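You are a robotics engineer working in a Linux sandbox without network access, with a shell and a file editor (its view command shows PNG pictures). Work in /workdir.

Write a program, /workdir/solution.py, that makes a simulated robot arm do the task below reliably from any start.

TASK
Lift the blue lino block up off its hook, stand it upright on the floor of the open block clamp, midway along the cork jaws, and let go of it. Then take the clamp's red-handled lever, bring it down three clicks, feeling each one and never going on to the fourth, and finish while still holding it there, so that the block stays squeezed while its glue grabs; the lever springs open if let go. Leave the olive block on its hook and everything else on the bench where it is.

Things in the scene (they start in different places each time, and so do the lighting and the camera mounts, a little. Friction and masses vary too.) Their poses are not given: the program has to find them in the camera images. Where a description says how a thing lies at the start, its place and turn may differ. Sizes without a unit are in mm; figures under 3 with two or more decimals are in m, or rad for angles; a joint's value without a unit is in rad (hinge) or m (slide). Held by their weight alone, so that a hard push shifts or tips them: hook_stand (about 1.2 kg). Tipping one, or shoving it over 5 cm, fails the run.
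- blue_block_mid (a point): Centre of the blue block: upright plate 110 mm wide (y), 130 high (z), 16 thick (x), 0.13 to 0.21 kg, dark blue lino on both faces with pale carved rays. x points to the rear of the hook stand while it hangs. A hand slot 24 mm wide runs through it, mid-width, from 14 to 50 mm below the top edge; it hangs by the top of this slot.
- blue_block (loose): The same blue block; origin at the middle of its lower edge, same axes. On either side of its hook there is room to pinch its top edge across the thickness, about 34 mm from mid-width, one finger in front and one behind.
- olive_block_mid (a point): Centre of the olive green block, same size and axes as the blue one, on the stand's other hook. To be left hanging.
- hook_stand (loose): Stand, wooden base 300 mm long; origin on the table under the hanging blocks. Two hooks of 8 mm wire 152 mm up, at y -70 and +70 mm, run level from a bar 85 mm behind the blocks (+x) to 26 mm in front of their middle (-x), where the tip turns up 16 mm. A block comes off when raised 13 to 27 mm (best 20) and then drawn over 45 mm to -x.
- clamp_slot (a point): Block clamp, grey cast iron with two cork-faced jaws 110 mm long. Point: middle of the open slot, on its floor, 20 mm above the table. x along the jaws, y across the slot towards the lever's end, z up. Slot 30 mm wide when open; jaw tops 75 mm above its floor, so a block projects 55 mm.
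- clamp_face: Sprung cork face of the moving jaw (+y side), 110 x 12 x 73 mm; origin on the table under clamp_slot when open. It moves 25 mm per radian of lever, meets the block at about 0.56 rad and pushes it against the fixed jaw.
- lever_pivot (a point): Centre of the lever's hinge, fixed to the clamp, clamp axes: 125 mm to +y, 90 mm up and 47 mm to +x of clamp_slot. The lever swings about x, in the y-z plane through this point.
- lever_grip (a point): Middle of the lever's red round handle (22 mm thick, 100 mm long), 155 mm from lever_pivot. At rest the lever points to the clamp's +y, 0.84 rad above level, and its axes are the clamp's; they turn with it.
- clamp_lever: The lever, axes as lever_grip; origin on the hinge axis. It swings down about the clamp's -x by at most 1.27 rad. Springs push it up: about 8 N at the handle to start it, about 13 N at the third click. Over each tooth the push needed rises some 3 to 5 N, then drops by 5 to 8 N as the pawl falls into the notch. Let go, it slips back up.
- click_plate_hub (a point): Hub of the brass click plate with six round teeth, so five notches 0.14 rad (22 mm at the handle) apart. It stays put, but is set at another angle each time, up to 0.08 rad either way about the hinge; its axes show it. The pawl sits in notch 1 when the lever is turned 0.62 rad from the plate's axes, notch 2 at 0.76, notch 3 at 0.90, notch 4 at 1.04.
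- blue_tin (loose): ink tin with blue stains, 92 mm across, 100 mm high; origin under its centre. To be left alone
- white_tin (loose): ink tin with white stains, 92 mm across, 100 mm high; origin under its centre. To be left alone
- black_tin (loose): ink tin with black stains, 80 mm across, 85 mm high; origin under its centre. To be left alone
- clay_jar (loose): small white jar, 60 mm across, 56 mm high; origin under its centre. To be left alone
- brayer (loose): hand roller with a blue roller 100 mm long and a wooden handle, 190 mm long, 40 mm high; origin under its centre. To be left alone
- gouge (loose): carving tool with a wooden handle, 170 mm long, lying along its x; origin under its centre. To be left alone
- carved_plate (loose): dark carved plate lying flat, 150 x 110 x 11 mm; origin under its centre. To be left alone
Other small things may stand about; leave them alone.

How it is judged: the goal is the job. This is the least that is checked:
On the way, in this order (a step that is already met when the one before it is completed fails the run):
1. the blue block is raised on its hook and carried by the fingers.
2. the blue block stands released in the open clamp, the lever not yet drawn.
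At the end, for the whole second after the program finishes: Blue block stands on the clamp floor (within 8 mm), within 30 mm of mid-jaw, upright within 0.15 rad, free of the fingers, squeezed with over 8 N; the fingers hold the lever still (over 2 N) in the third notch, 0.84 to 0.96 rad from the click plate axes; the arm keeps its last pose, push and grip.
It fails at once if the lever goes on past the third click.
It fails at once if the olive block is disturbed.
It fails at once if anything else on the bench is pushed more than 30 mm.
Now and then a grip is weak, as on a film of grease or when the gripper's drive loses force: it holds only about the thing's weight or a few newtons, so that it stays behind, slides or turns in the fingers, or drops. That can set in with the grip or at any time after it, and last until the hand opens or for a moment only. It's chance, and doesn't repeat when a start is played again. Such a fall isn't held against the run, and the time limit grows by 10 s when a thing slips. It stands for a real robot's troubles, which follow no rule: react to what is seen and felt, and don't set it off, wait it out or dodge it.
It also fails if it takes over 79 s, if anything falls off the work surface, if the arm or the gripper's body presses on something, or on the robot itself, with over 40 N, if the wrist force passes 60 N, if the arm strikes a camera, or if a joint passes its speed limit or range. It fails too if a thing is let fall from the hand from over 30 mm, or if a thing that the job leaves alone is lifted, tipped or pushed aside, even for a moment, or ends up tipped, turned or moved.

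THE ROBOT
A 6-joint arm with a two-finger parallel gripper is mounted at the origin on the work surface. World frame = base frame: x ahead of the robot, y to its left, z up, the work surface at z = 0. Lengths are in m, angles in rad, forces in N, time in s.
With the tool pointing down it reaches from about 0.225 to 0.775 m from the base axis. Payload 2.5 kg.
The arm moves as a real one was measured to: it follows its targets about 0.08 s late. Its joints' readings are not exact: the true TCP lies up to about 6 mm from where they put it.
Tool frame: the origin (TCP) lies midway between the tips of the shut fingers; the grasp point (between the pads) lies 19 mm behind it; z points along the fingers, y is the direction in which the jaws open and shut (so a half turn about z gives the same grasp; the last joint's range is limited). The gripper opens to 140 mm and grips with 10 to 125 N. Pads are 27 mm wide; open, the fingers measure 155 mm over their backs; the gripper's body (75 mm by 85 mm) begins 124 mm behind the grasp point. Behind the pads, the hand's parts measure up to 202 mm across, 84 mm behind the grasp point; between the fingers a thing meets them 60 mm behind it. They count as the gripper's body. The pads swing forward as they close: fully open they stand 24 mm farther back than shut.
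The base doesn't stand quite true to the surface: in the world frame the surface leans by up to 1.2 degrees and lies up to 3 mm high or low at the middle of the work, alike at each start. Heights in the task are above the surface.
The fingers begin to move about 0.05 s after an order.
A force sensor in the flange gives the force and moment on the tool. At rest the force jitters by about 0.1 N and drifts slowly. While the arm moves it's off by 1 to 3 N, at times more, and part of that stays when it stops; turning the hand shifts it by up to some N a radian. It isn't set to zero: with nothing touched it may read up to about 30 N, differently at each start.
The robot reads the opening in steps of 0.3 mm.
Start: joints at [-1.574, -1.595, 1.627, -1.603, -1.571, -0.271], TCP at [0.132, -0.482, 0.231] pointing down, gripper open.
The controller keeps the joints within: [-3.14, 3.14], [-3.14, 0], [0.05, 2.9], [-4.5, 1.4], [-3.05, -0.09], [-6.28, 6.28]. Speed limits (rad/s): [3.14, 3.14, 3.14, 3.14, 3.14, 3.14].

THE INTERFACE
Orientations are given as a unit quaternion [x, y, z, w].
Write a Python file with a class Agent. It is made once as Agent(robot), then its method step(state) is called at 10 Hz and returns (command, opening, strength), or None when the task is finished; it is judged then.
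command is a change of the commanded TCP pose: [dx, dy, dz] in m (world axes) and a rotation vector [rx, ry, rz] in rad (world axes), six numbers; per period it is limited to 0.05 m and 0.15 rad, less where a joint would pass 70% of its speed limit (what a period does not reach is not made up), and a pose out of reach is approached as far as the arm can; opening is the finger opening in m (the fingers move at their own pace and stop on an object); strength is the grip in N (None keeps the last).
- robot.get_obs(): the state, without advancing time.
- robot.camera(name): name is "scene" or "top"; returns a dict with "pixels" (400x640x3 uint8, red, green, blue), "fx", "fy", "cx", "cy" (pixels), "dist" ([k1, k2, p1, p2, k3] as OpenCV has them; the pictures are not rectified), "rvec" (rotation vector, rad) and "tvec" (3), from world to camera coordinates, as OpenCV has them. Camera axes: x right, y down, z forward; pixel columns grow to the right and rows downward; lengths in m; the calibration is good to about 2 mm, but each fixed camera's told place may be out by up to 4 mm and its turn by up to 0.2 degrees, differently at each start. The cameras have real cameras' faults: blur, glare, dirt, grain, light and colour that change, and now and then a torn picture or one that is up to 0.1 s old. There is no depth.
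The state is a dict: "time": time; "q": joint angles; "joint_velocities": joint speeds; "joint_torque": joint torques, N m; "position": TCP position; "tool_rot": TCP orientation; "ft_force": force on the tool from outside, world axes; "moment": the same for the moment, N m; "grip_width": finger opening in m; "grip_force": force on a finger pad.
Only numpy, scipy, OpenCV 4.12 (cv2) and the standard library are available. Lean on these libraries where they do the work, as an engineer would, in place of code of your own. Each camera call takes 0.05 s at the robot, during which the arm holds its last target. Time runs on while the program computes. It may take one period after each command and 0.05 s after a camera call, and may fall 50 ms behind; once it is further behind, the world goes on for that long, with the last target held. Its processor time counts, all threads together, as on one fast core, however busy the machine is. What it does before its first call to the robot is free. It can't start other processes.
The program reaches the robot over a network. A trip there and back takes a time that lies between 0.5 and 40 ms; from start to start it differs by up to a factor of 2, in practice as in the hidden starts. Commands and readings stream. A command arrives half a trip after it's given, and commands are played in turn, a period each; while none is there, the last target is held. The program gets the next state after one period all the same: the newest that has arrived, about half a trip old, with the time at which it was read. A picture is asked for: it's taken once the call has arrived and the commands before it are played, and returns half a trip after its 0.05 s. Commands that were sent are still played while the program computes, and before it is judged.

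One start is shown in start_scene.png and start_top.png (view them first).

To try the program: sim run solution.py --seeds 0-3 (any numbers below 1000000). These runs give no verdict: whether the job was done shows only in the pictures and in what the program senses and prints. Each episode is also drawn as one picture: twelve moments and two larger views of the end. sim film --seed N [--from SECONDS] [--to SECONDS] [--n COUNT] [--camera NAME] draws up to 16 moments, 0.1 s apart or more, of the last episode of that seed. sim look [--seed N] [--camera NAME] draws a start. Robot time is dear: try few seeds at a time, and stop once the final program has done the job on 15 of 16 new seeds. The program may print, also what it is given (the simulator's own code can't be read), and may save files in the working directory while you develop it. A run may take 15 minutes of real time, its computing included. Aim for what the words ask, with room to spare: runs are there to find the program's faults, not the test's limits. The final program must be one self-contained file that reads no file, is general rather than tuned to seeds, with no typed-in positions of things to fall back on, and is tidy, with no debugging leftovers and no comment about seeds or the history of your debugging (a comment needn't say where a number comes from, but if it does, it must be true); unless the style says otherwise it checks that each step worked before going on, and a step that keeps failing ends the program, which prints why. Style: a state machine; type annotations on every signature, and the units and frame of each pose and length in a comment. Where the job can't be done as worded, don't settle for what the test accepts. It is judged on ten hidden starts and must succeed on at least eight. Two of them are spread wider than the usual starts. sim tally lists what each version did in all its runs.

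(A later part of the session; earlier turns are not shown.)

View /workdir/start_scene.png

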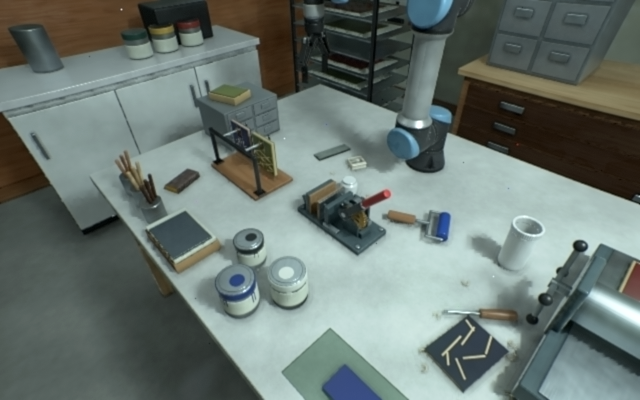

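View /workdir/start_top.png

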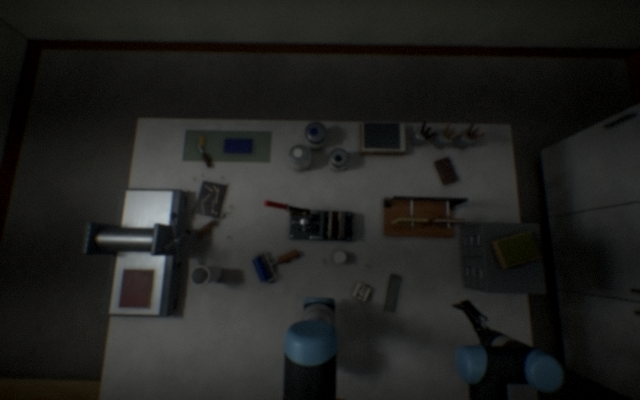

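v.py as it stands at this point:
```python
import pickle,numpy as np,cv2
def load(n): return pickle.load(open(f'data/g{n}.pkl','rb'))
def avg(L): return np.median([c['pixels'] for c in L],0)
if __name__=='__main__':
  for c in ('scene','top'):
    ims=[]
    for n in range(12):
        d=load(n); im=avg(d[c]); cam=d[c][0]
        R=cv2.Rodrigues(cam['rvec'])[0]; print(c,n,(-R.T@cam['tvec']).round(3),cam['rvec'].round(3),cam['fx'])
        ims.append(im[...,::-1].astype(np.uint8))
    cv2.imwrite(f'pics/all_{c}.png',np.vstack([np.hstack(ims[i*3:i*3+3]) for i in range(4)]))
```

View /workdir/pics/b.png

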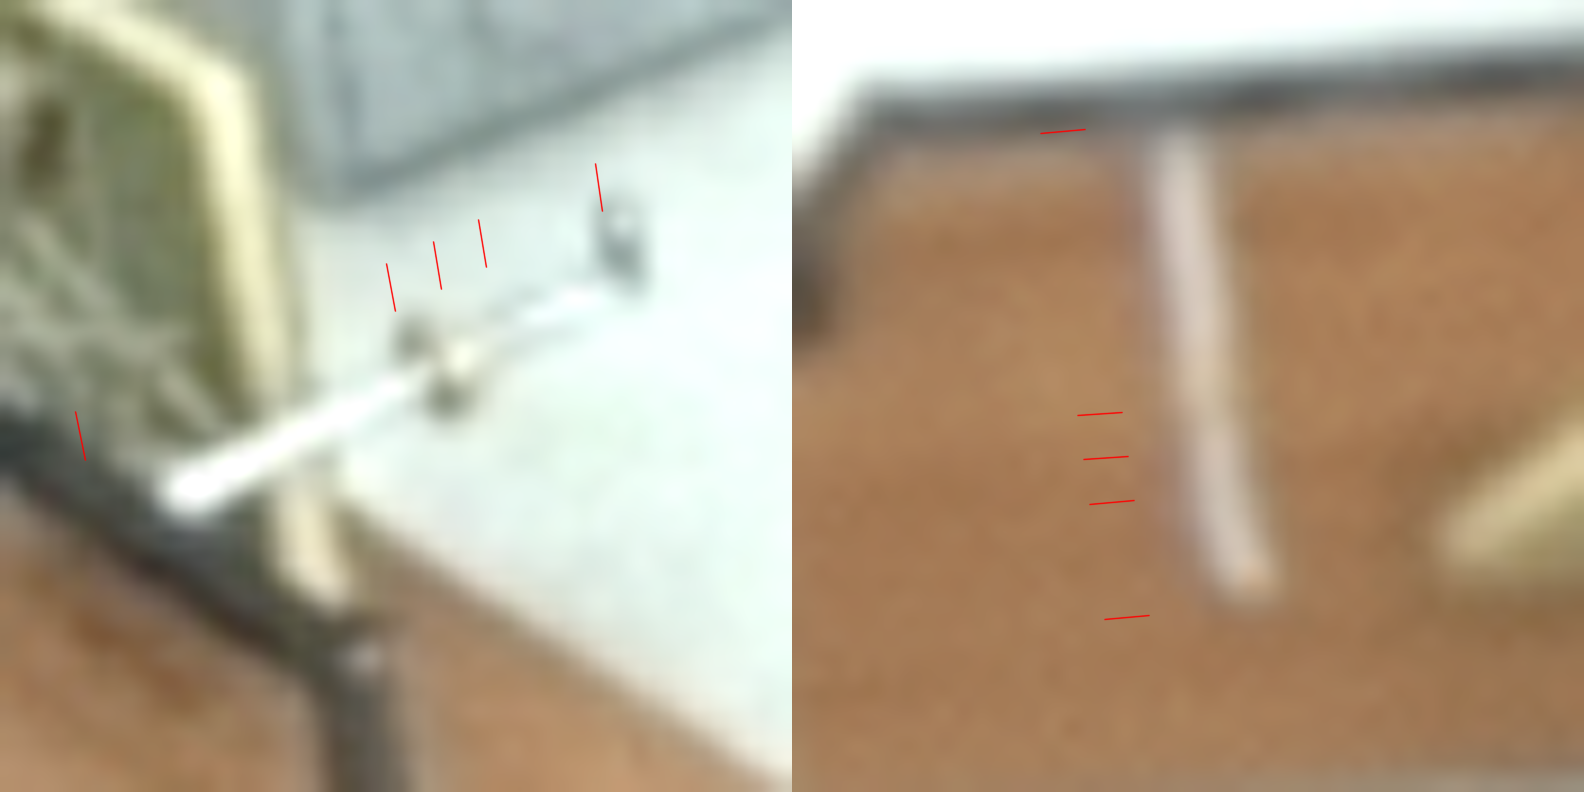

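```bash
cd /workdir; cat > fk.py <<'E'
import pickle,numpy as np
log,_,_=pickle.load(open('data/r139666.pkl','rb'))
def fk(q):
    d=[.1625,0,0,.1333,.0997,.0996];a=[0,-.425,-.3922,0,0,0];al=[np.pi/2,0,0,np.pi/2,-np.pi/2,0];T=np.diag([-1,-1,1,1.])
    for i in range(6):
        c,s,ca,sa=np.cos(q[i]),np.sin(q[i]),np.cos(al[i]),np.sin(al[i]); T=T@np.array([[c,-s*ca,s*sa,a[i]*c],[s,c*ca,-c*sa,a[i]*s],[0,sa,ca,d[i]],[0,0,0,1]])
    return T
for l in log[::45]:
    T=fk(l['q']); print(l['q'].round(2),(T[:3,:3].T@(l['position']-T[:3,3])).round(4))
for z in(.13,.15,.2,.24,.28,.3):
    for q3 in (.05,.4):
        D=np.sqrt(.425**2+.3922**2+2*.425*.3922*np.cos(q3)); 
        print(z,q3,[round(np.hypot(np.sqrt(D**2-(z+t+.0996-.1625)**2)+.0997,.1333),3) for t in(.25,.3)])
E
python3 fk.py
```

```text
[-1.57 -1.59  1.63 -1.6  -1.57 -0.27] [-0.0006 -0.0003  0.2438]
[-0.65 -1.16  1.37 -1.77 -1.58  0.85] [-0.0005  0.0005  0.2437]
[-0.73 -1.31  1.52 -1.77 -1.58  0.77] [-0.0006  0.0004  0.2437]
[-0.02 -1.7   1.79 -1.65 -1.57 -0.09] [-7.000e-04 -2.000e-04  2.437e-01]
[-0.03 -1.68  1.9  -1.77 -1.57 -0.1 ] [-7.000e-04 -2.000e-04  2.437e-01]
[-0.02 -1.7   1.8  -1.66 -1.57 -0.09] [-7.000e-04 -2.000e-04  2.437e-01]
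[-0.03 -1.46  1.8  -1.79 -0.74 -1.71] [ 2.000e-04 -9.000e-04  2.444e-01]
[ 0.3  -1.33  1.64 -1.94 -1.24 -1.32] [-1.00e-04 -9.00e-04  2.44e-01]
[ 0.47 -1.19  1.51 -1.88 -1.55 -1.17] [-2.000e-04 -7.000e-04  2.437e-01]
0.13 0.05 [np.float64(0.863), np.float64(0.84)]
0.13 0.4 [np.float64(0.846), np.float64(0.822)]
0.15 0.05 [np.float64(0.854), np.float64(0.83)]
0.15 0.4 [np.float64(0.837), np.float64(0.812)]
0.2 0.05 [np.float64(0.83), np.float64(0.801)]
0.2 0.4 [np.float64(0.812), np.float64(0.782)]
0.24 0.05 [np.float64(0.807), np.float64(0.774)]
0.24 0.4 [np.float64(0.789), np.float64(0.755)]
0.28 0.05 [np.float64(0.781), np.float64(0.744)]
0.28 0.4 [np.float64(0.762), np.float64(0.724)]
0.3 0.05 [np.float64(0.767), np.float64(0.728)]
0.3 0.4 [np.float64(0.747), np.float64(0.707)]
```

```bash
cd /workdir; cat > solution.py <<'E'
"""Move the blue lino block from its hook into the clamp and hold the lever in the third notch.

Units are m, rad, N and s unless a comment says mm. "World" is the robot's base frame.
Other frames, all with z up at rest:
  stand  origin on the bench under the hanging blocks, x towards the stand's rear
  clamp  origin on the bench under the slot, x along the jaws, y towards the lever's end
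  block  origin at the middle of the lower edge, x across the thickness, y towards the pinched side
  lever  origin on the hinge, x along the hinge, y along the lever
"""
from __future__ import annotations

from collections import deque
from dataclasses import dataclass
from enum import Enum, auto
from typing import Any, Callable, Generator, Optional, Sequence

import cv2
import numpy as np
from scipy.ndimage import uniform_filter1d
from scipy.spatial.transform import Rotation, Slerp

Array = np.ndarray
X, Y, Z = np.eye(3)
PERIOD = 0.1  # s

# The bench top in the world frame: height at x = BENCH_X (m), and lean about world y (rad).
BENCH_X, BENCH_HEIGHT, BENCH_LEAN = 0.5, -0.005, 0.018

HOOK_Y = 0.070  # m, stand frame, either sign
HANG_Z = 0.040  # m, stand frame, lower edge of a hanging block
BLOCK_HALF_WIDTH, BLOCK_HEIGHT = 0.055, 0.130  # m, block frame
PINCH_Y, PINCH_Z = 0.042, 0.090  # m, block frame: the TCP, with the pads well clear of the hook's washer
HOOK_LIFT = 0.020  # m, along stand z
FLOOR_Z, JAW_TOP_Z = 0.020, 0.095  # m, clamp frame
PIVOT = np.array([0.047, 0.125, 0.110])  # m, clamp frame
LEVER_REST = 0.84  # rad above level, clamp frame
HANDLE_Y = 0.155  # m, lever frame
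TOOTH_PITCH = 0.14  # rad of lever

PAD_DEPTH = 0.019  # m, tool frame, from the grasp point to the TCP
MOMENT_ARM = 0.29  # m, along tool z, from the sensor's moment origin to the pads
REACH = 0.785  # m, from the base axis, with the TCP just above the hanging blocks
CLEAR_OPENING = 0.052  # m between the pads, to pass over the block or the handle
LIGHT_GRIP, FIRM_GRIP = 10.0, 70.0  # N
MAX_TRIES = 4


# ---------------------------------------------------------------- geometry

@dataclass(frozen=True)
class Pose:
    """A frame within its parent frame: origin p (m) and rotation matrix R."""
    p: Array
    R: Array

    def __matmul__(self, other: Pose) -> Pose:
        return Pose(self.p + self.R @ other.p, self.R @ other.R)

    def inv(self) -> Pose:
        return Pose(-self.R.T @ self.p, self.R.T)

    def apply(self, points: Array) -> Array:
        """Points (m) of this frame, in the parent frame."""
        return np.asarray(points) @ self.R.T + self.p

    def shifted(self, offset: Array) -> Pose:
        """Moved by offset (m, parent frame)."""
        return Pose(self.p + offset, self.R)


def at(x: float = 0.0, y: float = 0.0, z: float = 0.0) -> Pose:
    """A pure shift (m)."""
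    return Pose(np.array([x, y, z], float), np.eye(3))


def turn(axis: Array, angle: float) -> Pose:
    """A pure turn (rad) about a unit axis."""
    return Pose(np.zeros(3), cv2.Rodrigues(axis * float(angle))[0])


def rotvec(matrix: Array) -> Array:
    return Rotation.from_matrix(matrix).as_rotvec()


def on_bench(x: float, y: float, yaw: float) -> Pose:
    """World pose of a thing that stands on the bench at world x, y (m), turned by yaw (rad)."""
    return at(x, y, BENCH_HEIGHT - BENCH_LEAN * (x - BENCH_X)) @ turn(Y, BENCH_LEAN) @ turn(Z, yaw)


def lever_frame(angle: float) -> Pose:
    """The lever in the clamp frame, drawn down by angle (rad) from rest."""
    return at(*PIVOT) @ turn(X, LEVER_REST - angle)


TOOL_DOWN = Pose(np.zeros(3), np.stack([Y, X, -Z], axis=1))  # fingers along -z, jaws along x


# ---------------------------------------------------------------- shapes

@dataclass(frozen=True)
class Part:
    """A convex solid given by its corners (m). A box is painted face by face, the rest in one colour."""
    corners: Array
    is_box: bool = False

    def placed(self, pose: Pose) -> Part:
        return Part(pose.apply(self.corners), self.is_box)


BOX_FACES = ([0, 1, 3, 2], [4, 6, 7, 5], [0, 4, 5, 1], [2, 3, 7, 6], [0, 2, 6, 4], [1, 5, 7, 3])
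Span = tuple[float, float]


def box(x: Span, y: Span, z: Span) -> Part:
    """A box from its extents (mm)."""
    return Part(np.array([(a, b, c) for a in x for b in y for c in z]) / 1000, True)


def rod(axis: int, span: Span, centre: Span, radius: float) -> Part:
    """A round bar along one axis, with its centre on the other two (mm)."""
    t = np.arange(8) * np.pi / 4
    ring = centre + radius * np.c_[np.cos(t), np.sin(t)]
    return Part(np.vstack([np.insert(ring, axis, end, axis=1) for end in span]) / 1000)


def place(parts: Sequence[Part], pose: Pose) -> list[Part]:
    return [part.placed(pose) for part in parts]


# Each shape is listed from back to front as the cameras see it; sizes in mm, in the thing's own frame.
BLOCK = [box(x, (-55, 55), (0, 130)) for x in ((-8, -5), (-5, 5), (5, 8))]
LEVER = [box((-5, 5), (-14, 105), (-12, 12)), rod(1, (100, 105), (0, 0), 10),
         rod(1, (105, 201), (0, 0), 10), rod(1, (200, 202), (0, 0), 10.4)]
CLICK_PLATE = Part(PIVOT + np.array([(x, r * np.cos(t), r * np.sin(t)) for x in (-14, -10)
                                     for r in (0, 68) for t in np.linspace(-0.55, 0.45, 5)]) / 1000)
CLAMP = [box((-62.5, 62.5), (-77, 193), (0, 20)),
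         box((-37, -29), (-72, -39), (20, 64)), box((29, 37), (-72, -39), (20, 64)),
         box((-55, 55), (-39, -21), (20, 95)), box((-55, 55), (-21, -15), (20, 95)),
         box((-55, 55), (15, 20), (22, 95)), box((-55, 55), (20, 27), (22, 95)),
         box((-54, 54), (48, 62), (20, 94)), box((-30, 30), (65, 152), (20, 81)),
         rod(0, (-20, 20), (136, 113), 24), CLICK_PLATE, *place(LEVER, lever_frame(0))]
STAND = [box((-55, 114.5), (-150, 150), (0, 13)),
         box((68, 102), (-155, -121), (13, 17)), box((68, 102), (121, 155), (13, 17)),
         box((80, 90), (-143, -133), (17, 167)),
         *place(BLOCK, at(0, -HOOK_Y, HANG_Z)), rod(0, (8, 85), (-70, 152), 4),
         *place(BLOCK, at(0, HOOK_Y, HANG_Z)), rod(0, (8, 85), (70, 152), 4),
         box((79, 91), (-138, 138), (145, 157)), box((80, 90), (133, 143), (17, 167))]


@dataclass(frozen=True)
class Mark:
    """Points of a thing that show one colour cue: every x with every y at height z (mm, its own frame)."""
    cue: str
    weight: float
    xs: Sequence[float]
    ys: Sequence[float]
    z: float


CLAMP_MARKS = [Mark("red", 0.1, [47], [205], 199), Mark("red", 0.1, [47], [228], 225),
               Mark("red", 0.1, [47], [252], 251), Mark("wood", 0.2, [-40, -20, 0, 20, 40], [-19, 18], 93),
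               Mark("dark", 0.3, [-50, 0, 50], [-60, 50, 90, 140, 180], 20),
               Mark("bench", 0.1, [85], [-40, 20, 80, 180], 0), Mark("bench", 0.1, [-40, 0, 40], [215], 0)]
STAND_MARKS = [Mark("wood", 0.45, [-45, -25, 30, 55], [-135, -70, 0, 70, 135], 12),
               Mark("dark", 0.25, [85], [-120, -80, -40, 0, 40, 80, 120], 155),
               Mark("bench", 0.2, [-80, 135], [-50, 50, 125], 0), Mark("bench", 0.1, [-40, 20, 80], [170], 0)]


# ---------------------------------------------------------------- vision

def ramp(value: Array, low: float, high: float) -> Array:
    return np.clip((value - low) / (high - low), 0, 1).astype(np.float32)


class View:
    """The median of a few pictures from one camera, its calibration, and maps of colour cues."""

    def __init__(self, shots: Sequence[dict[str, Any]], blur: float) -> None:
        shot = shots[0]
        self.image = np.median([s["pixels"] for s in shots], axis=0).astype(np.float32)
        self.blur = blur  # pixels
        self.focal = np.array([shot["fx"], shot["fy"]])  # pixels
        self.centre = np.array([shot["cx"], shot["cy"]])  # pixels
        self.radial = np.asarray(shot["dist"])[[0, 1, 4]]
        self.world = Pose(np.asarray(shot["tvec"], float), cv2.Rodrigues(np.asarray(shot["rvec"], float))[0])
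        self.eye = self.world.inv().p  # m, world
        self.cues = self._cues()

    def project(self, points: Array) -> Array:
        """Pixels of world points (m)."""
        seen = self.world.apply(points)
        flat = seen[..., :2] / seen[..., 2:]
        r2 = (flat * flat).sum(-1, keepdims=True)
        k1, k2, k3 = self.radial
        return flat * (1 + r2 * (k1 + r2 * (k2 + r2 * k3))) * self.focal + self.centre

    def sample(self, image: Array, points: Array) -> Array:
        """The values of an image at a 2-D array of world points (m)."""
        return cv2.remap(image, self.project(points).astype(np.float32), None, cv2.INTER_LINEAR)

    def _cues(self) -> dict[str, Array]:
        image = cv2.GaussianBlur(self.image, (0, 0), 0.7)
        work_area = np.stack(np.meshgrid(np.linspace(0.2, 0.7, 25), np.linspace(-0.4, 0.4, 40), [0.0]), -1)
        bench = self.sample(image, work_area[:, :, 0]).reshape(-1, 3)
        image /= np.median(bench[bench.sum(1) >= np.median(bench.sum(1))], axis=0)
        grey = image.mean(2)
        light = grey / cv2.blur(cv2.morphologyEx(grey, cv2.MORPH_CLOSE, np.ones((45, 45))) + 1e-3, (21, 21))
        r, g, b = np.moveaxis(image / (grey[..., None] + 0.05), 2, 0)
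        red = ramp(r - 2 * g + b, 0.15, 0.5) * ramp(r - b, 0.1, 0.4)
        warm = ramp(r - b, 0.1, 0.35) * ramp(r - g, 0.03, 0.15)
        return {"red": red, "wood": warm * (1 - red), "blue": ramp(b - g, 0.04, 0.25), "olive": g - b,
                "dark": ramp(light, 0.7, 0.45) * (1 - warm), "bench": ramp(light, 0.5, 0.8) * (1 - warm)}


class Patch:
    """The piece of a view around a shape, against which renderings of the shape are compared."""
    FINE = 4  # rendering is this much finer than the picture

    def __init__(self, view: View, parts: Sequence[Part], soften: float) -> None:
        """Cut the patch, blur it by soften (pixels), and take the shape's colours from it."""
        self.view = view
        pixels = view.project(np.vstack([part.corners for part in parts]))
        limit = np.array(view.image.shape[1::-1])
        self.origin = np.clip(pixels.min(0) - 10, 0, limit - 10).astype(int)
        end = np.clip(pixels.max(0) + 10, self.origin + 8, limit).astype(int)
        self.size = tuple((end - self.origin).tolist())
        image = view.image[self.origin[1]:end[1], self.origin[0]:end[0]]
        image = image / np.float32(np.percentile(image, 90) + 1)
        self.image = cv2.GaussianBlur(image, (0, 0), soften) if soften else image
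        self.blur = float(np.hypot(view.blur, soften))

        labels = self._labels(parts, np.zeros(2))
        cover = self._shrink(cv2.compare(labels, 0, cv2.CMP_GT))
        self.used = cover > 0.01
        outside = (cover < 0.04).astype(np.float32)[..., None]
        self.background = ((cv2.GaussianBlur(self.image * outside, (0, 0), 2) + 1e-3 * self.image.mean((0, 1)))
                           / (cv2.GaussianBlur(outside, (0, 0), 2)[..., None] + 1e-3))
        faces = np.flatnonzero(np.bincount(labels.ravel())[1:]) + 1
        share = np.stack([self._shrink(cv2.compare(labels, int(f), cv2.CMP_EQ))[self.used] for f in faces], 1)
        own = (self.image - (1 - cover[..., None]) * self.background)[self.used]
        mean = share.T @ self.image[self.used] / (share.sum(0)[:, None] + 1e-6)
        colours = np.linalg.solve(share.T @ share + 0.3 * np.eye(len(faces)), share.T @ own + 0.3 * mean)
        self.palette = np.zeros((256, 1, 4), np.uint8)
        self.palette[1:] = (50, 50, 50, 255)
        self.palette[faces, 0, :3] = np.clip(colours * 200, 0, 255)

    def _labels(self, parts: Sequence[Part], shift: Array) -> Array:
        labels = np.zeros((self.size[1] * self.FINE, self.size[0] * self.FINE), np.uint8)
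        pixels = self.view.project(np.vstack([part.corners for part in parts])) + shift - self.origin
        fixed = np.rint(((pixels + 0.5) * self.FINE - 0.5) * 16).astype(np.int32)
        for i, part in enumerate(parts):
            corners, fixed = fixed[:len(part.corners)], fixed[len(part.corners):]
            if not part.is_box:
                cv2.fillConvexPoly(labels, cv2.convexHull(corners), 6 * i + 1, shift=4)
                continue
            for j, face in enumerate(BOX_FACES):
                if cv2.contourArea(corners[face], oriented=True) < 0:
                    cv2.fillConvexPoly(labels, corners[face], 6 * i + j + 1, shift=4)
        return labels

    def _shrink(self, fine: Array) -> Array:
        coarse = cv2.resize(fine, self.size, interpolation=cv2.INTER_AREA).astype(np.float32)
        return cv2.GaussianBlur(coarse, (0, 0), self.blur) / 255

    def error(self, parts: Sequence[Part], shift: Array) -> Array:
        """Rendered less seen colour, with the rendering moved by shift (pixels)."""
        drawn = self._shrink(cv2.LUT(cv2.merge([self._labels(parts, shift)] * 4), self.palette))
        return (drawn[..., :3] * (255 / 200) + (1 - drawn[..., 3:]) * self.background - self.image)[self.used]


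def fit(views: Sequence[View], shape: Callable[[Array], list[Part]], guess: Array, step: Array,
        spread: Array, view_spread: float) -> Array:
    """Refine the parameters of a shape until its rendering matches the views (robust Gauss-Newton).

    step holds the parameters' finite differences and spread their prior deviations. Each view's
    centre is moved too, with a prior deviation of view_spread (pixels), for the error of its told pose.
    """
    count = len(guess)
    prior = np.r_[spread, np.full(2 * len(views), view_spread)] ** -2.0
    change = np.zeros(len(prior))
    for soften in (1.5, 1.5, 1.0, 1.0, 0.5, 0.5, 0.0, 0.0, 0.0, 0.0):
        now = guess + change[:count]
        parts = shape(now)
        nudged = [(shape(now + d), shape(now - d)) for d in np.diag(step)]
        hessian, gradient = np.diag(prior), prior * change
        for k, view in enumerate(views):
            patch, still = Patch(view, parts, soften), np.zeros(2)
            error = patch.error(parts, still)
            slopes = [(patch.error(a, still) - patch.error(b, still)) / (2 * h) for (a, b), h in zip(nudged, step)]
            slopes += [(patch.error(parts, d) - patch.error(parts, -d)) / 0.8 for d in 0.4 * np.eye(2)]
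            jacobian = np.reshape(slopes, (count + 2, -1))
            weighted = jacobian * np.repeat(25 / (1 + (error ** 2).mean(1) / 0.08 ** 2), 3)
            index = [*range(count), count + 2 * k, count + 2 * k + 1]
            hessian[np.ix_(index, index)] += weighted @ jacobian.T
            gradient[index] += weighted @ error.ravel()
        update = -1.3 * np.linalg.solve(hessian, gradient)
        change += update
        for view, shift in zip(views, update[count:].reshape(-1, 2)):
            view.centre = view.centre + shift
    return guess + change[:count]


def search_bench(views: Sequence[View], marks: Sequence[Mark]) -> tuple[float, Array]:
    """The best match of the marks anywhere in reach: its score (0 to 1) and world x, y (m), yaw (rad)."""
    cell, rim = 0.005, 60  # m, cells
    xs, ys = np.arange(0.1, 0.9, cell), np.arange(-0.8, 0.8, cell)
    layers = []
    for mark in marks:
        plane = np.stack(np.meshgrid(xs, ys, [BENCH_HEIGHT + mark.z / 1000], indexing="ij"), -1)[:, :, 0]
        cue = cv2.GaussianBlur(np.mean([v.sample(v.cues[mark.cue], plane) for v in views], 0), (0, 0), 0.8)
        points = np.array([(x, y, 0) for x in mark.xs for y in mark.ys]) / 1000
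        layers.append((np.pad(cue * mark.weight / len(points), rim), points))
    best = (-1.0, np.zeros(3))
    for yaw in np.radians(np.arange(-90, 90, 3)):
        score = np.zeros((len(xs), len(ys)), np.float32)
        for layer, points in layers:
            for i, j, _ in np.rint(turn(Z, yaw).apply(points) / cell).astype(int) + rim:
                score += layer[i:i + len(xs), j:j + len(ys)]
        i, j = np.unravel_index(score.argmax(), score.shape)
        if score[i, j] > best[0]:
            best = (float(score[i, j]), np.array([xs[i], ys[j], yaw]))
    return best


def locate(views: Sequence[View], marks: Sequence[Mark], parts: Sequence[Part]) -> Optional[Pose]:
    """World pose of a thing that stands on the bench, or None if it isn't seen."""
    score, guess = search_bench(views, marks)
    if score < 0.45:
        return None
    return on_bench(*fit(views, lambda q: place(parts, on_bench(*q)), guess, np.array([0.0015, 0.0015, 0.012]),
                         np.array([0.05, 0.05, 0.5]), view_spread=0.25))


def oliveness(views: Sequence[View], block: Pose) -> float:
    """How olive, rather than blue, the upper part of a block at a world pose looks."""
    upper = np.array([[(0, y, z) for y in np.linspace(-0.045, 0.045, 13)] for z in (0.129, 0.124, 0.118)])
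    return float(np.mean([v.sample(v.cues["olive"], block.apply(upper)) for v in views]))


def slipped(dy: float, dz: float, roll: float) -> Pose:
    """A block moved in its own plane: turned by roll (rad) about the pinch, shifted by dy, dz (m)."""
    return at(0, PINCH_Y + dy, PINCH_Z + PAD_DEPTH + dz) @ turn(X, roll) @ at(0, -PINCH_Y, -PINCH_Z - PAD_DEPTH)


def see_block(view: View, expected: Pose, hiding: Sequence[Part], lowest: float) -> Optional[Pose]:
    """World pose of the blue block, sought in the plane of its expected world pose; None if it isn't there.

    hiding holds what stands in front of it (world frame); it is out of sight below lowest (m, block frame).
    """
    cell = 0.002  # m
    span = np.arange(-90, 91) * cell
    ys, zs = np.meshgrid(PINCH_Y + span, PINCH_Z + PAD_DEPTH + span)
    blue = view.sample(view.cues["blue"], expected.apply(np.stack([0 * ys, ys, zs], -1)))
    blue = (cv2.morphologyEx(blue, cv2.MORPH_CLOSE, np.ones((5, 5))) - 0.4) * (zs > lowest)
    best = (-1.0, np.zeros(3))
    for roll in np.arange(-1.2, 1.21, 0.04):
        corners = slipped(0, 0, roll).apply(BLOCK[0].corners[BOX_FACES[0]])[:, 1:] - (ys[0, 0], zs[0, 0])
        outline = cv2.fillConvexPoly(np.zeros(blue.shape, np.float32), np.rint(corners / cell).astype(np.int32), 1.0)
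        score = cv2.matchTemplate(blue.astype(np.float32), outline[20:-20, 20:-20], cv2.TM_CCORR)
        _, peak, _, (i, j) = cv2.minMaxLoc(score / (outline * (zs > lowest)).sum())
        if peak > best[0]:
            best = (peak, np.array([(i - 20) * cell, (j - 20) * cell, roll]))
    if best[0] < 0.1:
        return None
    found = fit([view], lambda q: [*place(BLOCK, expected @ slipped(*q)), *hiding], best[1],
                np.array([0.0015, 0.0015, 0.02]), np.array([0.02, 0.02, 0.3]), view_spread=1e-3)
    return expected @ slipped(*found)


def see_lever(view: View, clamp: Pose) -> float:
    """How far (rad) the lever is seen to be drawn down from rest."""
    angles = np.arange(-0.15, 1.3, 0.005)
    handle = np.array([(0, y, 0) for y in np.linspace(0.11, 0.2, 30)])
    red = view.sample(view.cues["red"], np.array([(clamp @ lever_frame(a)).apply(handle) for a in angles]))
    return float(angles[uniform_filter1d(red.mean(1), 25).argmax()])


# ---------------------------------------------------------------- clicks

class ClickCounter:
    """Finds the teeth in the push on the lever: a steep rise onto each, then a slow fall into its notch."""
    RISE, FALL = 2.8, 2.0  # N
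    RISE_SPAN = 0.05  # rad within which a rise comes
    CREST_TO_NOTCH = 0.105  # rad

    def __init__(self) -> None:
        self.angles: list[float] = []  # rad
        self.pushes: list[float] = []  # N
        self.crests: list[float] = []  # rad, one for each click that was felt
        self.climbing: Optional[tuple[float, float]] = None  # greatest push (N) on this tooth and its angle (rad)

    def add(self, angle: float, push: float) -> None:
        self.angles.append(angle)
        self.pushes.append(push)
        if len(self.angles) < 5:
            return
        angles, pushes = np.array(self.angles), np.array(self.pushes)
        if self.climbing is None:
            before = pushes[(angles > angle - self.RISE_SPAN - 0.01) & (angles < angle - self.RISE_SPAN / 2)]
            clear = not self.crests or angle > self.crests[-1] + TOOTH_PITCH / 2
            if clear and len(before) and pushes[-2:].mean() - before.mean() > self.RISE:
                self.climbing = max(zip(self.pushes[-2:], self.angles[-2:]))
        else:
            self.climbing = max(self.climbing, (push, angle))
            if self.climbing[0] - pushes[-3:].mean() > self.FALL and angle > self.climbing[1] + 0.03:
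                self.crests.append(self.climbing[1])
                self.climbing = None


# ---------------------------------------------------------------- the state machine

class State(Enum):
    SURVEY = auto()
    PINCH_BLOCK = auto()
    RAISE_BLOCK = auto()
    UNHOOK = auto()
    REHANG = auto()
    CARRY = auto()
    AIM = auto()
    ENTER_SLOT = auto()
    SEAT = auto()
    RELEASE = auto()
    GRASP_LEVER = auto()
    DRAW_LEVER = auto()
    RETURN_LEVER = auto()
    DONE = auto()


class Failure(Exception):
    """A step that cannot be done."""


Motion = Generator[Pose, None, Any]  # yields one TCP target (world) a period
Step = Generator[Pose, None, State]  # the same, and returns the next state


class Agent:
    def __init__(self, robot: Any) -> None:
        self.robot = robot
        self.handlers: dict[State, Callable[[], Step]] = {
            state: getattr(self, state.name.lower()) for state in State if state is not State.DONE}
        self.machine = self.run()
        self.state = State.SURVEY
        self.tries = {state: 0 for state in State}
        self.opening, self.strength = CLEAR_OPENING, LIGHT_GRIP  # m, N
        self.target: Optional[Pose] = None  # commanded TCP, world
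        self.tcp = at()  # measured TCP, world
        self.width = 0.0  # m, measured opening
        self.wrenches: deque[Array] = deque(maxlen=3)  # latest forces and moments, world axes
        self.tare = np.zeros(6)
        self.view_centres: dict[str, Array] = {}  # pixels, as corrected by the survey
        self.stand = self.clamp = at()  # world
        self.hanging = at()  # the blue block on its hook, world
        self.pinch = at(0, PINCH_Y, PINCH_Z) @ TOOL_DOWN  # TCP in the block frame
        self.goal = at()  # the block standing in the slot, world
        self.handle = TOOL_DOWN  # TCP in the lever frame
        self.angle = 0.0  # rad, commanded turn of the lever from rest

    def step(self, state: dict[str, Any]) -> Optional[tuple[Array, float, float]]:
        self.tcp = Pose(np.array(state["position"]), Rotation.from_quat(state["tool_rot"]).as_matrix())
        self.width = state["grip_width"]
        self.wrenches.append(np.r_[state["ft_force"], state["moment"]])
        if self.target is None:
            self.target = self.tcp
        try:
            target = next(self.machine)
        except StopIteration:
            return None
        command = np.r_[target.p - self.target.p, rotvec(target.R @ self.target.R.T)]
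        self.target = target
        return command, self.opening, self.strength

    def run(self) -> Motion:
        try:
            while self.state is not State.DONE:
                self.tries[self.state] += 1
                if self.tries[self.state] > MAX_TRIES:
                    raise Failure(f"still not done after {MAX_TRIES} tries")
                self.state = yield from self.handlers[self.state]()
            print("Done: the block is clamped and the lever is held in the third notch.")
        except Failure as failure:
            print(f"Gave up in {self.state.name}: {failure}.")

    def retry(self, reason: str, state: State) -> State:
        print(f"{self.state.name}: {reason}; going to {state.name}.")
        return state

    # ------------------------------------------------------------ sensing

    def look(self, camera: str, count: int = 3) -> View:
        view = View([self.robot.camera(camera) for _ in range(count)], blur=0.9 if camera == "top" else 0.6)
        view.centre = self.view_centres.get(camera, view.centre)
        return view

    def zero(self) -> None:
        self.tare = np.mean(self.wrenches, axis=0)

    def force(self, frame: Pose) -> Array:
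        """Force (N) on the tool since the last zero, in the axes of a world pose."""
        return frame.R.T @ (self.wrenches[-1] - self.tare)[:3]

    def side_force(self, frame: Pose) -> Array:
        """The same across the fingers only, taken from the moment, which is far less noisy."""
        return frame.R.T @ np.cross((self.wrenches[-1] - self.tare)[3:], self.tcp.R[:, 2]) / MOMENT_ARM

    def holds_block(self) -> bool:
        return 0.010 < self.width < 0.020

    # ------------------------------------------------------------ moving

    def wait(self, seconds: float) -> Motion:
        for _ in range(round(seconds / PERIOD)):
            yield self.target

    def travel(self, *poses: Pose, speed: float = 0.3, stop: Callable[[], bool] = lambda: False) -> Motion:
        """Move smoothly past TCP poses (world) at speed (m/s); returns True if stop ended it early."""
        path = [self.target, *poses]
        legs = [max(np.linalg.norm(b.p - a.p) / speed, np.linalg.norm(rotvec(b.R @ a.R.T)) / 1.2, PERIOD)
                for a, b in zip(path, poses)]
        knots = np.r_[0, np.cumsum(legs)]
        times = np.clip(np.arange(-1, knots[-1] / PERIOD + 2) * PERIOD, 0, knots[-1])
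        points = np.stack([np.interp(times, knots, [pose.p[i] for pose in path]) for i in range(3)], 1)
        points = uniform_filter1d(points, 3, axis=0, mode="nearest")
        times = np.clip(uniform_filter1d(times, 3, mode="nearest"), 0, knots[-1])
        turns = Slerp(knots, Rotation.from_matrix([pose.R for pose in path]))(times).as_matrix()
        for p, R in zip(points[1:], turns[1:]):
            if stop():
                return True
            yield Pose(p, R)
        return False

    def settle(self) -> Motion:
        """Let the arm come to rest in free space, and make up what the controller may have left out."""
        wanted = self.target
        for _ in range(MAX_TRIES):
            yield from self.wait(0.3)
            if np.linalg.norm(self.tcp.p - wanted.p) < 0.002 and np.linalg.norm(rotvec(self.tcp.R @ wanted.R.T)) < 0.01:
                return
            yield from self.wait(0.3)
            self.target = self.tcp
            yield from self.travel(wanted, speed=0.1)
        raise Failure("the arm does not reach its pose")

    def creep(self, offset: Array, speed: float, stop: Callable[[], bool]) -> Motion:
        """Shift the TCP by offset (m, world) at an even speed (m/s); returns True if stop ended it."""
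        start = self.target
        count = max(1, round(np.linalg.norm(offset) / speed / PERIOD))
        for i in range(1, count + 2):
            yield start.shifted(offset * min(i / count, 1))
            if stop():
                return True
        return False

    def close_on(self, thickness: float) -> Motion:
        """Close gently on a thing of this thickness (m), giving way to whichever finger touches first."""
        self.strength = LIGHT_GRIP
        for _ in range(30):
            self.opening = max(0.0, self.opening - 0.005)
            push = self.side_force(self.tcp)[1]
            if self.opening < thickness - 0.008 and self.width < thickness + 0.002 and abs(push) < 2.0:
                break
            gain = 5e-5 if self.width < thickness + 0.001 else 1e-4  # m/N
            yield self.target @ at(0, np.clip(gain * push, -0.0012, 0.0012), 0)
        self.opening, self.strength = 0.0, FIRM_GRIP
        yield from self.wait(0.3)

    def let_go(self) -> Motion:
        self.opening = CLEAR_OPENING
        yield from self.wait(0.4)

    def nearest(self, frame: Pose, grasp: Pose) -> Pose:
        """Of the grasp (TCP in a frame given in the world) and its half turn, the one nearer the hand's."""
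        return grasp if (frame @ grasp).R[:, 1] @ self.target.R[:, 1] > 0 else grasp @ turn(Z, np.pi)

    # ------------------------------------------------------------ states

    def survey(self) -> Step:
        """Find the stand, the blue block's hook and the clamp."""
        yield self.target
        views = [self.look("scene", 4), self.look("top", 4)]
        told = [view.centre for view in views]
        stand = locate(views, STAND_MARKS, STAND)
        if stand is None:
            return self.retry("the hook stand is not seen", State.SURVEY)
        olive = [oliveness(views, stand @ at(0, side * HOOK_Y, HANG_Z)) for side in (-1, 1)]
        if abs(olive[0] - olive[1]) < 0.04:
            return self.retry("the two blocks look alike", State.SURVEY)
        for view, centre in zip(views, told):
            view.centre = centre
        clamp = locate(views, CLAMP_MARKS, CLAMP)
        if clamp is None:
            return self.retry("the clamp is not seen", State.SURVEY)
        self.stand, self.clamp = stand, clamp
        self.view_centres = {"scene": views[0].centre, "top": views[1].centre}

        side = -1 if olive[0] < olive[1] else 1
        self.hanging = stand @ at(0, side * HOOK_Y, HANG_Z) @ turn(Z, 0 if side > 0 else np.pi)
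        if np.linalg.norm((self.hanging @ self.pinch).p[:2]) > REACH:  # pinch on the olive block's side instead
            self.hanging = self.hanging @ turn(Z, np.pi)
        self.pinch = self.nearest(self.hanging, self.pinch)
        self.goal = clamp @ at(0, 0, FLOOR_Z) @ turn(Z, np.pi / 2)
        yield from self.travel((self.hanging @ at(0, 0, 0.085) @ self.pinch), speed=0.35)
        return State.PINCH_BLOCK

    def pinch_block(self) -> Step:
        """Pinch the hanging block, aiming a little in front of it, since it has more play that way."""
        grasp = (self.hanging @ self.pinch).shifted(-0.003 * self.stand.R[:, 0])
        if self.target.p[2] > grasp.p[2] + 0.03:
            yield from self.travel(grasp @ at(0, 0, -0.055), speed=0.15)
            self.zero()
        blocked = yield from self.travel(grasp, speed=0.08, stop=lambda: self.force(self.stand)[2] > 6)
        if blocked:
            yield from self.travel(grasp @ at(0, 0, -0.085), speed=0.1)
            self.opening += 0.015
            return self.retry("the fingers met something on the way down", State.PINCH_BLOCK)
        yield from self.settle()
        yield from self.wait(0.2)
        self.zero()
        yield from self.close_on(0.016)
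        if not self.holds_block():
            yield from self.let_go()
            return self.retry(f"the fingers closed to {self.width * 1000:.0f} mm", State.PINCH_BLOCK)
        return State.RAISE_BLOCK

    def raise_block(self) -> Step:
        """Raise the block on its hook; its weight and the moment of that weight show that it came along."""
        up = self.stand.R[:, 2]
        if (yield from self.creep(HOOK_LIFT * up, 0.025, lambda: self.force(self.stand)[2] < -5.5)):
            self.pinch = self.pinch.shifted(0.005 * Y)
            return self.retry("the fingers have caught the hook", State.REHANG)
        yield from self.wait(0.4)
        load = np.mean(self.wrenches, axis=0) - self.tare
        weight, moment = -load[:3] @ up, load[3:] @ self.hanging.R[:, 0]  # N, N m
        if weight < 0.6 or moment < 0.03:
            return self.retry(f"the block stayed behind ({weight:.1f} N, {moment:.3f} N m)", State.REHANG)
        return State.UNHOOK

    def unhook(self) -> Step:
        """Draw the raised block off its hook, slowly while the hook's tip could catch it."""
        start, out = self.target, -self.stand.R[:, 0]
        self.zero()

        def caught() -> bool:
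            return self.side_force(self.stand)[0] > 1.0

        if (yield from self.creep(0.024 * out, 0.02, caught)) or (yield from self.creep(0.03 * out, 0.05, caught)):
            yield from self.travel(start, speed=0.04, stop=lambda: self.side_force(self.stand)[0] < -1.5)
            return self.retry("the block caught on the hook's tip", State.REHANG)
        if not self.holds_block():
            raise Failure("the block fell")
        return State.CARRY

    def rehang(self) -> Step:
        """Lower the block on to its hook and let go, for a fresh pinch."""
        self.zero()
        drop = (self.hanging @ self.pinch).p[2] - self.target.p[2]
        yield from self.creep(drop * self.stand.R[:, 2], 0.02, lambda: self.force(self.stand)[2] > 4)
        yield from self.let_go()
        yield from self.wait(0.5)
        return State.PINCH_BLOCK

    def carry(self) -> Step:
        """Carry the block round the front of the stand to above the slot."""
        block = self.stand.inv() @ self.target @ self.pinch.inv()
        hover = self.stand.inv() @ self.goal @ at(0, 0, 0.105)
        clear = Pose(np.array([-0.085, block.p[1], 0.075]), block.R)
        raised = Pose(np.array([-0.12, block.p[1], 0.17]), block.R)
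        swing = rotvec(hover.R @ block.R.T)
        share = 0.7 * (0.15 - block.p[1]) / 0.22
        abreast = Pose(np.array([-0.12, 0.15, 0.18]), Rotation.from_rotvec(share * swing).as_matrix() @ block.R)
        path = [self.stand @ pose @ self.pinch for pose in (clear, raised, abreast, hover @ at(0, 0, 0.03), hover)]
        if (yield from self.travel(*path, speed=0.25, stop=lambda: not self.holds_block())):
            raise Failure("the block fell")
        yield from self.settle()
        return State.AIM

    def aim(self) -> Step:
        """See how the block sits in the fingers."""
        expected = self.tcp @ self.pinch.inv()
        finger = place([box((8, 16), (-13.5, 13.5), (0, 70))], expected @ at(0, PINCH_Y, PINCH_Z))
        view = self.look("scene")
        seen = see_block(view, expected, finger, lowest=-1.0)
        if seen is None:
            return self.retry("the block is not seen in the fingers", State.AIM)
        self.dev = expected.inv() @ seen
        yield self.target
        return State.ENTER_SLOT

    def enter_slot(self) -> Step:
        """Lower the block between the jaws; if it lands on one, try a little to either side."""
        up, rim = self.goal.R[:, 2], JAW_TOP_Z - FLOOR_Z
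        for across in (0.0, 0.007, -0.007, 0.014, -0.014):  # m, block frame
            yield from self.travel(self.goal @ at(across, 0, rim + 0.009) @ self.pinch, speed=0.08)
            yield from self.wait(0.1)
            self.zero()
            if not (yield from self.creep(-0.019 * up, 0.015, lambda: self.force(self.goal)[2] > 3.5)):
                self.goal = self.goal @ at(across, 0, 0)
                return State.SEAT
            yield self.target.shifted(0.005 * up)
        return self.retry("the block does not go in", State.AIM)

    def seat(self) -> Step:
        """Lower the block to the clamp's floor, keeping it off the jaws."""
        up = self.goal.R[:, 2]
        height = (self.goal.inv() @ self.target @ self.pinch.inv()).p[2]  # m above the floor
        while self.force(self.goal)[2] < 4.0:
            if height < -0.02:
                raise Failure("the block finds no floor")
            drop = np.clip(height - 0.010, 0.0012, 0.006)
            give = np.clip(1.5e-4 * self.side_force(self.goal)[0], -0.001, 0.001)
            height -= drop
            yield self.target.shifted(give * self.goal.R[:, 0] - drop * up)
        yield self.tcp.shifted(0.0002 * up)
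        yield from self.wait(0.2)
        if height > 0.014:
            raise Failure(f"the block stuck {height * 1000:.0f} mm above the floor")
        return State.RELEASE

    def release(self) -> Step:
        """Let go, and see that the block stands in the middle of the slot."""
        yield from self.let_go()
        self.handle = self.nearest(self.clamp @ lever_frame(LEVER_REST), at(0, HANDLE_Y, -PAD_DEPTH) @ TOOL_DOWN)
        yield from self.travel(self.target @ at(0, 0, -0.07), self.target @ at(0, 0, -0.13), speed=0.25)
        seen = see_block(self.look("scene"), self.goal, place(CLAMP[5:8], self.clamp), lowest=0.06)
        if seen is None:
            raise Failure("the block is not seen in the clamp")
        self.dev = self.goal.inv() @ seen
        yield from self.travel(self.clamp @ lever_frame(0) @ self.handle @ at(0, 0, -0.06))
        return State.GRASP_LEVER

    def grasp_lever(self) -> Step:
        """Take the handle from above, square to the lever."""
        self.angle = 0.0
        self.handle = Pose(np.array([self.handle.p[0], HANDLE_Y, -PAD_DEPTH]), self.handle.R)
        rest = self.clamp @ lever_frame(0)
        yield from self.travel(rest @ self.handle, speed=0.08)
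        yield from self.settle()
        yield from self.wait(0.2)
        self.zero()
        yield from self.close_on(0.022)
        if not 0.016 < self.width < 0.026:
            yield from self.let_go()
            return self.retry(f"the fingers closed to {self.width * 1000:.0f} mm", State.GRASP_LEVER)
        self.handle = rest.inv() @ self.target
        return State.DRAW_LEVER

    def swing(self, change: float) -> Pose:
        """The TCP target (world) with the lever turned on by change (rad), giving way off its arc."""
        self.angle += change
        lever = self.clamp @ lever_frame(self.angle)
        force = self.force(lever)
        self.handle = self.handle.shifted(np.clip(3e-5 * (force - np.clip(force, -2, 2)), -5e-4, 5e-4) * (1, 1, 0))
        return lever @ self.handle

    def hand_angle(self) -> float:
        """How far (rad) the hand has turned about the hinge."""
        return LEVER_REST - float(rotvec((self.clamp.inv() @ self.tcp @ self.handle.inv()).R)[0])

    def draw_lever(self) -> Step:
        """Draw the lever down through three clicks and stop in the third notch."""
        clicks = ClickCounter()
        while len(clicks.crests) < 3 or self.angle < clicks.crests[2] + clicks.CREST_TO_NOTCH:
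            yield self.swing(0.02 if self.angle < 0.27 else 0.007)
            angle, push = self.hand_angle(), self.force(self.clamp @ lever_frame(self.angle))[2]
            if angle > 0.08 and push < 4.0:
                return self.retry(f"the push fell to {push:.1f} N", State.RETURN_LEVER)
            if angle > 0.3:
                clicks.add(angle, push)
            due = clicks.crests[-1] + TOOTH_PITCH + 0.04 if clicks.crests else 0.64  # rad
            if clicks.climbing is None and angle > due:
                return self.retry(f"click {len(clicks.crests) + 1} was not felt", State.RETURN_LEVER)
            if push > 42 or angle > 1.02:
                return self.retry("the lever does not click home", State.RETURN_LEVER)
        for _ in range(3):
            yield self.swing(0.0)
        self.dev = (clicks.crests, see_lever(self.look("scene"), self.clamp), self.hand_angle())
        return State.DONE

    def return_lever(self) -> Step:
        """Let the lever back up to rest and let go, for a fresh grasp."""
        rest = max(0.0, self.angle - see_lever(self.look("scene"), self.clamp) - 0.02)  # rad
        while self.angle > rest and self.force(self.clamp @ lever_frame(self.angle))[2] > -8:
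            yield self.swing(-min(0.03 if self.angle > rest + 0.1 else 0.012, self.angle - rest + 1e-6))
        yield from self.let_go()
        return State.GRASP_LEVER
E
cat > devtail.py <<'E'

import pickle as _pk, time as _tm, os as _os
_A=Agent
class _Rob:
    def __init__(s,r,a): s.r=r; s.a=a
    def camera(s,n):
        c=s.r.camera(n); s.a._pics.append((s.a.state.name,len(s.a._log),n,c)); return c
    def get_obs(s): return s.r.get_obs()
class Agent(_A):
    def __init__(s,robot):
        super().__init__(_Rob(robot,s)); s._log=[]; s._pics=[]; s._last=None; s.dev=None
        s._fn=f"/workdir/data/e{int(_tm.time()*10)%1000000}_{np.random.default_rng().integers(100)}.pkl"; print(s._fn); s._tl=[]; s._n=0
    def step(s,st):
        s._log.append(dict(st,tag=s.state.name,cp=(s.target.p if s.target else st['position']),angle=s.angle,tare=s.tare))
        out=super().step(st)
        if s.dev is not None:
            d=s.dev; s.dev=None
            print('  dev',s._log[-1]['tag'],((d.p*1e3).round(1),rotvec(d.R).round(3)) if isinstance(d,Pose) else d)
        if s.state!=s._last or out is None or len(s._log)%20==0:
            if s.state!=s._last: s._tl.append(f"{s.state.name} {st['time']:.1f}")
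            s._last=s.state
            with open(s._fn,'ab') as f: _pk.dump(('pics',s._pics),f); s._pics=[]; _pk.dump(('log',s._log[s._n:]),f); s._n=len(s._log); _pk.dump(('info',dict(F=[(s.clamp.R,s.clamp.p),(s.stand.R,s.stand.p)],vc=s.view_centres,**{k:(getattr(s,k).p,getattr(s,k).R) for k in('hanging','pinch','goal','handle')})),f)
        if out is None: print('  '+', '.join(s._tl))
        return out
E
cat > ld.py <<'E'
import pickle,numpy as np
np.set_printoptions(suppress=True,linewidth=200,precision=3)
def ld(fn):
    log=[];pics=[];info=None
    with open(fn,'rb') as f:
        while True:
            try: k,v=pickle.load(f)
            except EOFError: break
            if k=='log': log+=v
            elif k=='pics': pics+=v
            else: info=v
    return log,pics,info
E
sed -i 's/log,pics,info=pickle.load(open(sys.argv\[1\],.rb.))/from ld import ld; log,pics,info=ld(sys.argv[1])/' dump.py
cat > go.sh <<'E'
cat solution.py devtail.py > dev.py; sim run dev.py --seeds $1 | grep -v drawn | sed 's/peaks.*limit)://' | tee -a runs.txt
E
cat > t2.py <<'E'
from solution import *; from v import load; import time
for n in range(12):
    d=load(n); t=time.time(); V=[View(d['scene'],.6),View(d['top'],.9)]; c0=[v.centre for v in V]
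    s=locate(V,STAND_MARKS,STAND); ol=[oliveness(V,s@at(0,k*HOOK_Y,HANG_Z)) for k in(-1,1)]; sh=[(v.centre-c).round(1) for v,c in zip(V,c0)]
    for v,c in zip(V,c0): v.centre=c
    c=locate(V,CLAMP_MARKS,CLAMP); t=time.time()-t
    print(n,s.p.round(4),rotvec(s.R)[2].round(3),np.round(ol,2),c.p.round(4),rotvec(c.R)[2].round(3),sh,[(v.centre-c).round(1) for v,c in zip(V,c0)],round(see_lever(V[0],c),3),round(t,2),round(search_bench(V,STAND_MARKS)[0],2),round(search_bench(V,CLAMP_MARKS)[0],2))
E
OMP_NUM_THREADS=1 python3 t2.py
```

```text
0 [ 0.6007 -0.3933 -0.0068] 0.077 [0.19 0.03] [ 0.4557  0.1269 -0.0042] 0.058 [array([ 0.5, -1. ]), array([-0.4, -1.2])] [array([ 0.7, -0.7]), array([-0.7, -1.4])] -0.02 1.12 0.85 0.62
1 [ 0.6017 -0.3276 -0.0068] -0.277 [0.04 0.24] [ 0.5657  0.0924 -0.0062] -0.093 [array([-0.2,  0.2]), array([0.2, 1.6])] [array([-0.5,  0.8]), array([-1.1,  0.4])] -0.01 1.1 0.82 0.74
2 [ 0.4911 -0.4128 -0.0048] 0.03 [-0.    0.22] [ 0.4705  0.1141 -0.0045] 0.056 [array([0. , 0.1]), array([ 0.1, -0.3])] [array([0.6, 0.7]), array([-0.1, -0.3])] -0.005 1.03 0.89 0.68
3 [ 0.5588 -0.3369 -0.0061] 0.17 [0.01 0.26] [ 0.5655  0.0019 -0.0062] -0.055 [array([0.8, 0.4]), array([ 0.8, -0.8])] [array([1. , 0.9]), array([-0.1, -1.1])] -0.005 1.04 0.86 0.74
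4 [ 0.5013 -0.3279 -0.005 ] -0.378 [0.22 0.07] [ 0.4838  0.0807 -0.0047] 0.14 [array([-0.5,  0. ]), array([0.4, 0.3])] [array([0.6, 0.8]), array([-0.8, -0.7])] 0.0 1.08 0.87 0.69
5 [ 0.5013 -0.2732 -0.005 ] 0.095 [0.24 0.01] [ 0.4653 -0.015  -0.0044] 0.081 [array([-0., -0.]), array([-0.2,  0.1])] [array([0.1, 0.9]), array([-0.3,  0. ])] -0.005 1.03 0.8 0.76
6 [ 0.5366 -0.354  -0.0057] -0.09 [0.01 0.25] [ 0.5964 -0.0745 -0.0067] 0.109 [array([-0.6, -0.2]), array([-0.5,  0.5])] [array([0.3, 0.3]), array([-0.5,  0.3])] -0.005 1.01 0.82 0.72
7 [ 0.4993 -0.2471 -0.005 ] -0.469 [0.21 0.06] [ 0.5204  0.0385 -0.0054] -0.011 [array([ 0.2, -0.1]), array([-0.1, -0.8])] [array([0. , 0.7]), array([-0.3,  0.1])] -0.02 1.12 0.83 0.75
8 [ 0.4818 -0.4143 -0.0047] -0.023 [0.04 0.24] [ 0.5456 -0.1236 -0.0058] 0.11 [array([-0.2, -0. ]), array([-0.1,  0.3])] [array([-0.4,  0.8]), array([-0.4,  0.6])] -0.005 1.02 0.82 0.78
9 [ 0.4061 -0.3741 -0.0033] -0.775 [0.18 0.06] [ 0.5375 -0.0056 -0.0057] -0.152 [array([-0.1,  0.2]), array([-0.4, -0.1])] [array([0.1, 1. ]), array([-0.3,  0.4])] -0.005 1.04 0.82 0.62
10 [ 0.4344 -0.3957 -0.0038] 0.069 [ 0.17 -0.02] [ 0.4987 -0.0569 -0.005 ] 0.138 [array([ 0.6, -0. ]), array([ 0.2, -0.4])] [array([0.7, 0.1]), array([-0.1, -0.9])] -0.005 1.03 0.84 0.72
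11 [ 0.4645 -0.3926 -0.0044] -0.1 [0.19 0.03] [ 0.574   0.0266 -0.0063] 0.087 [array([0.3, 0.2]), array([-0. ,  0.2])] [array([0.5, 0.9]), array([-0.2, -0.3])] -0.005 1.08 0.88 0.73
```

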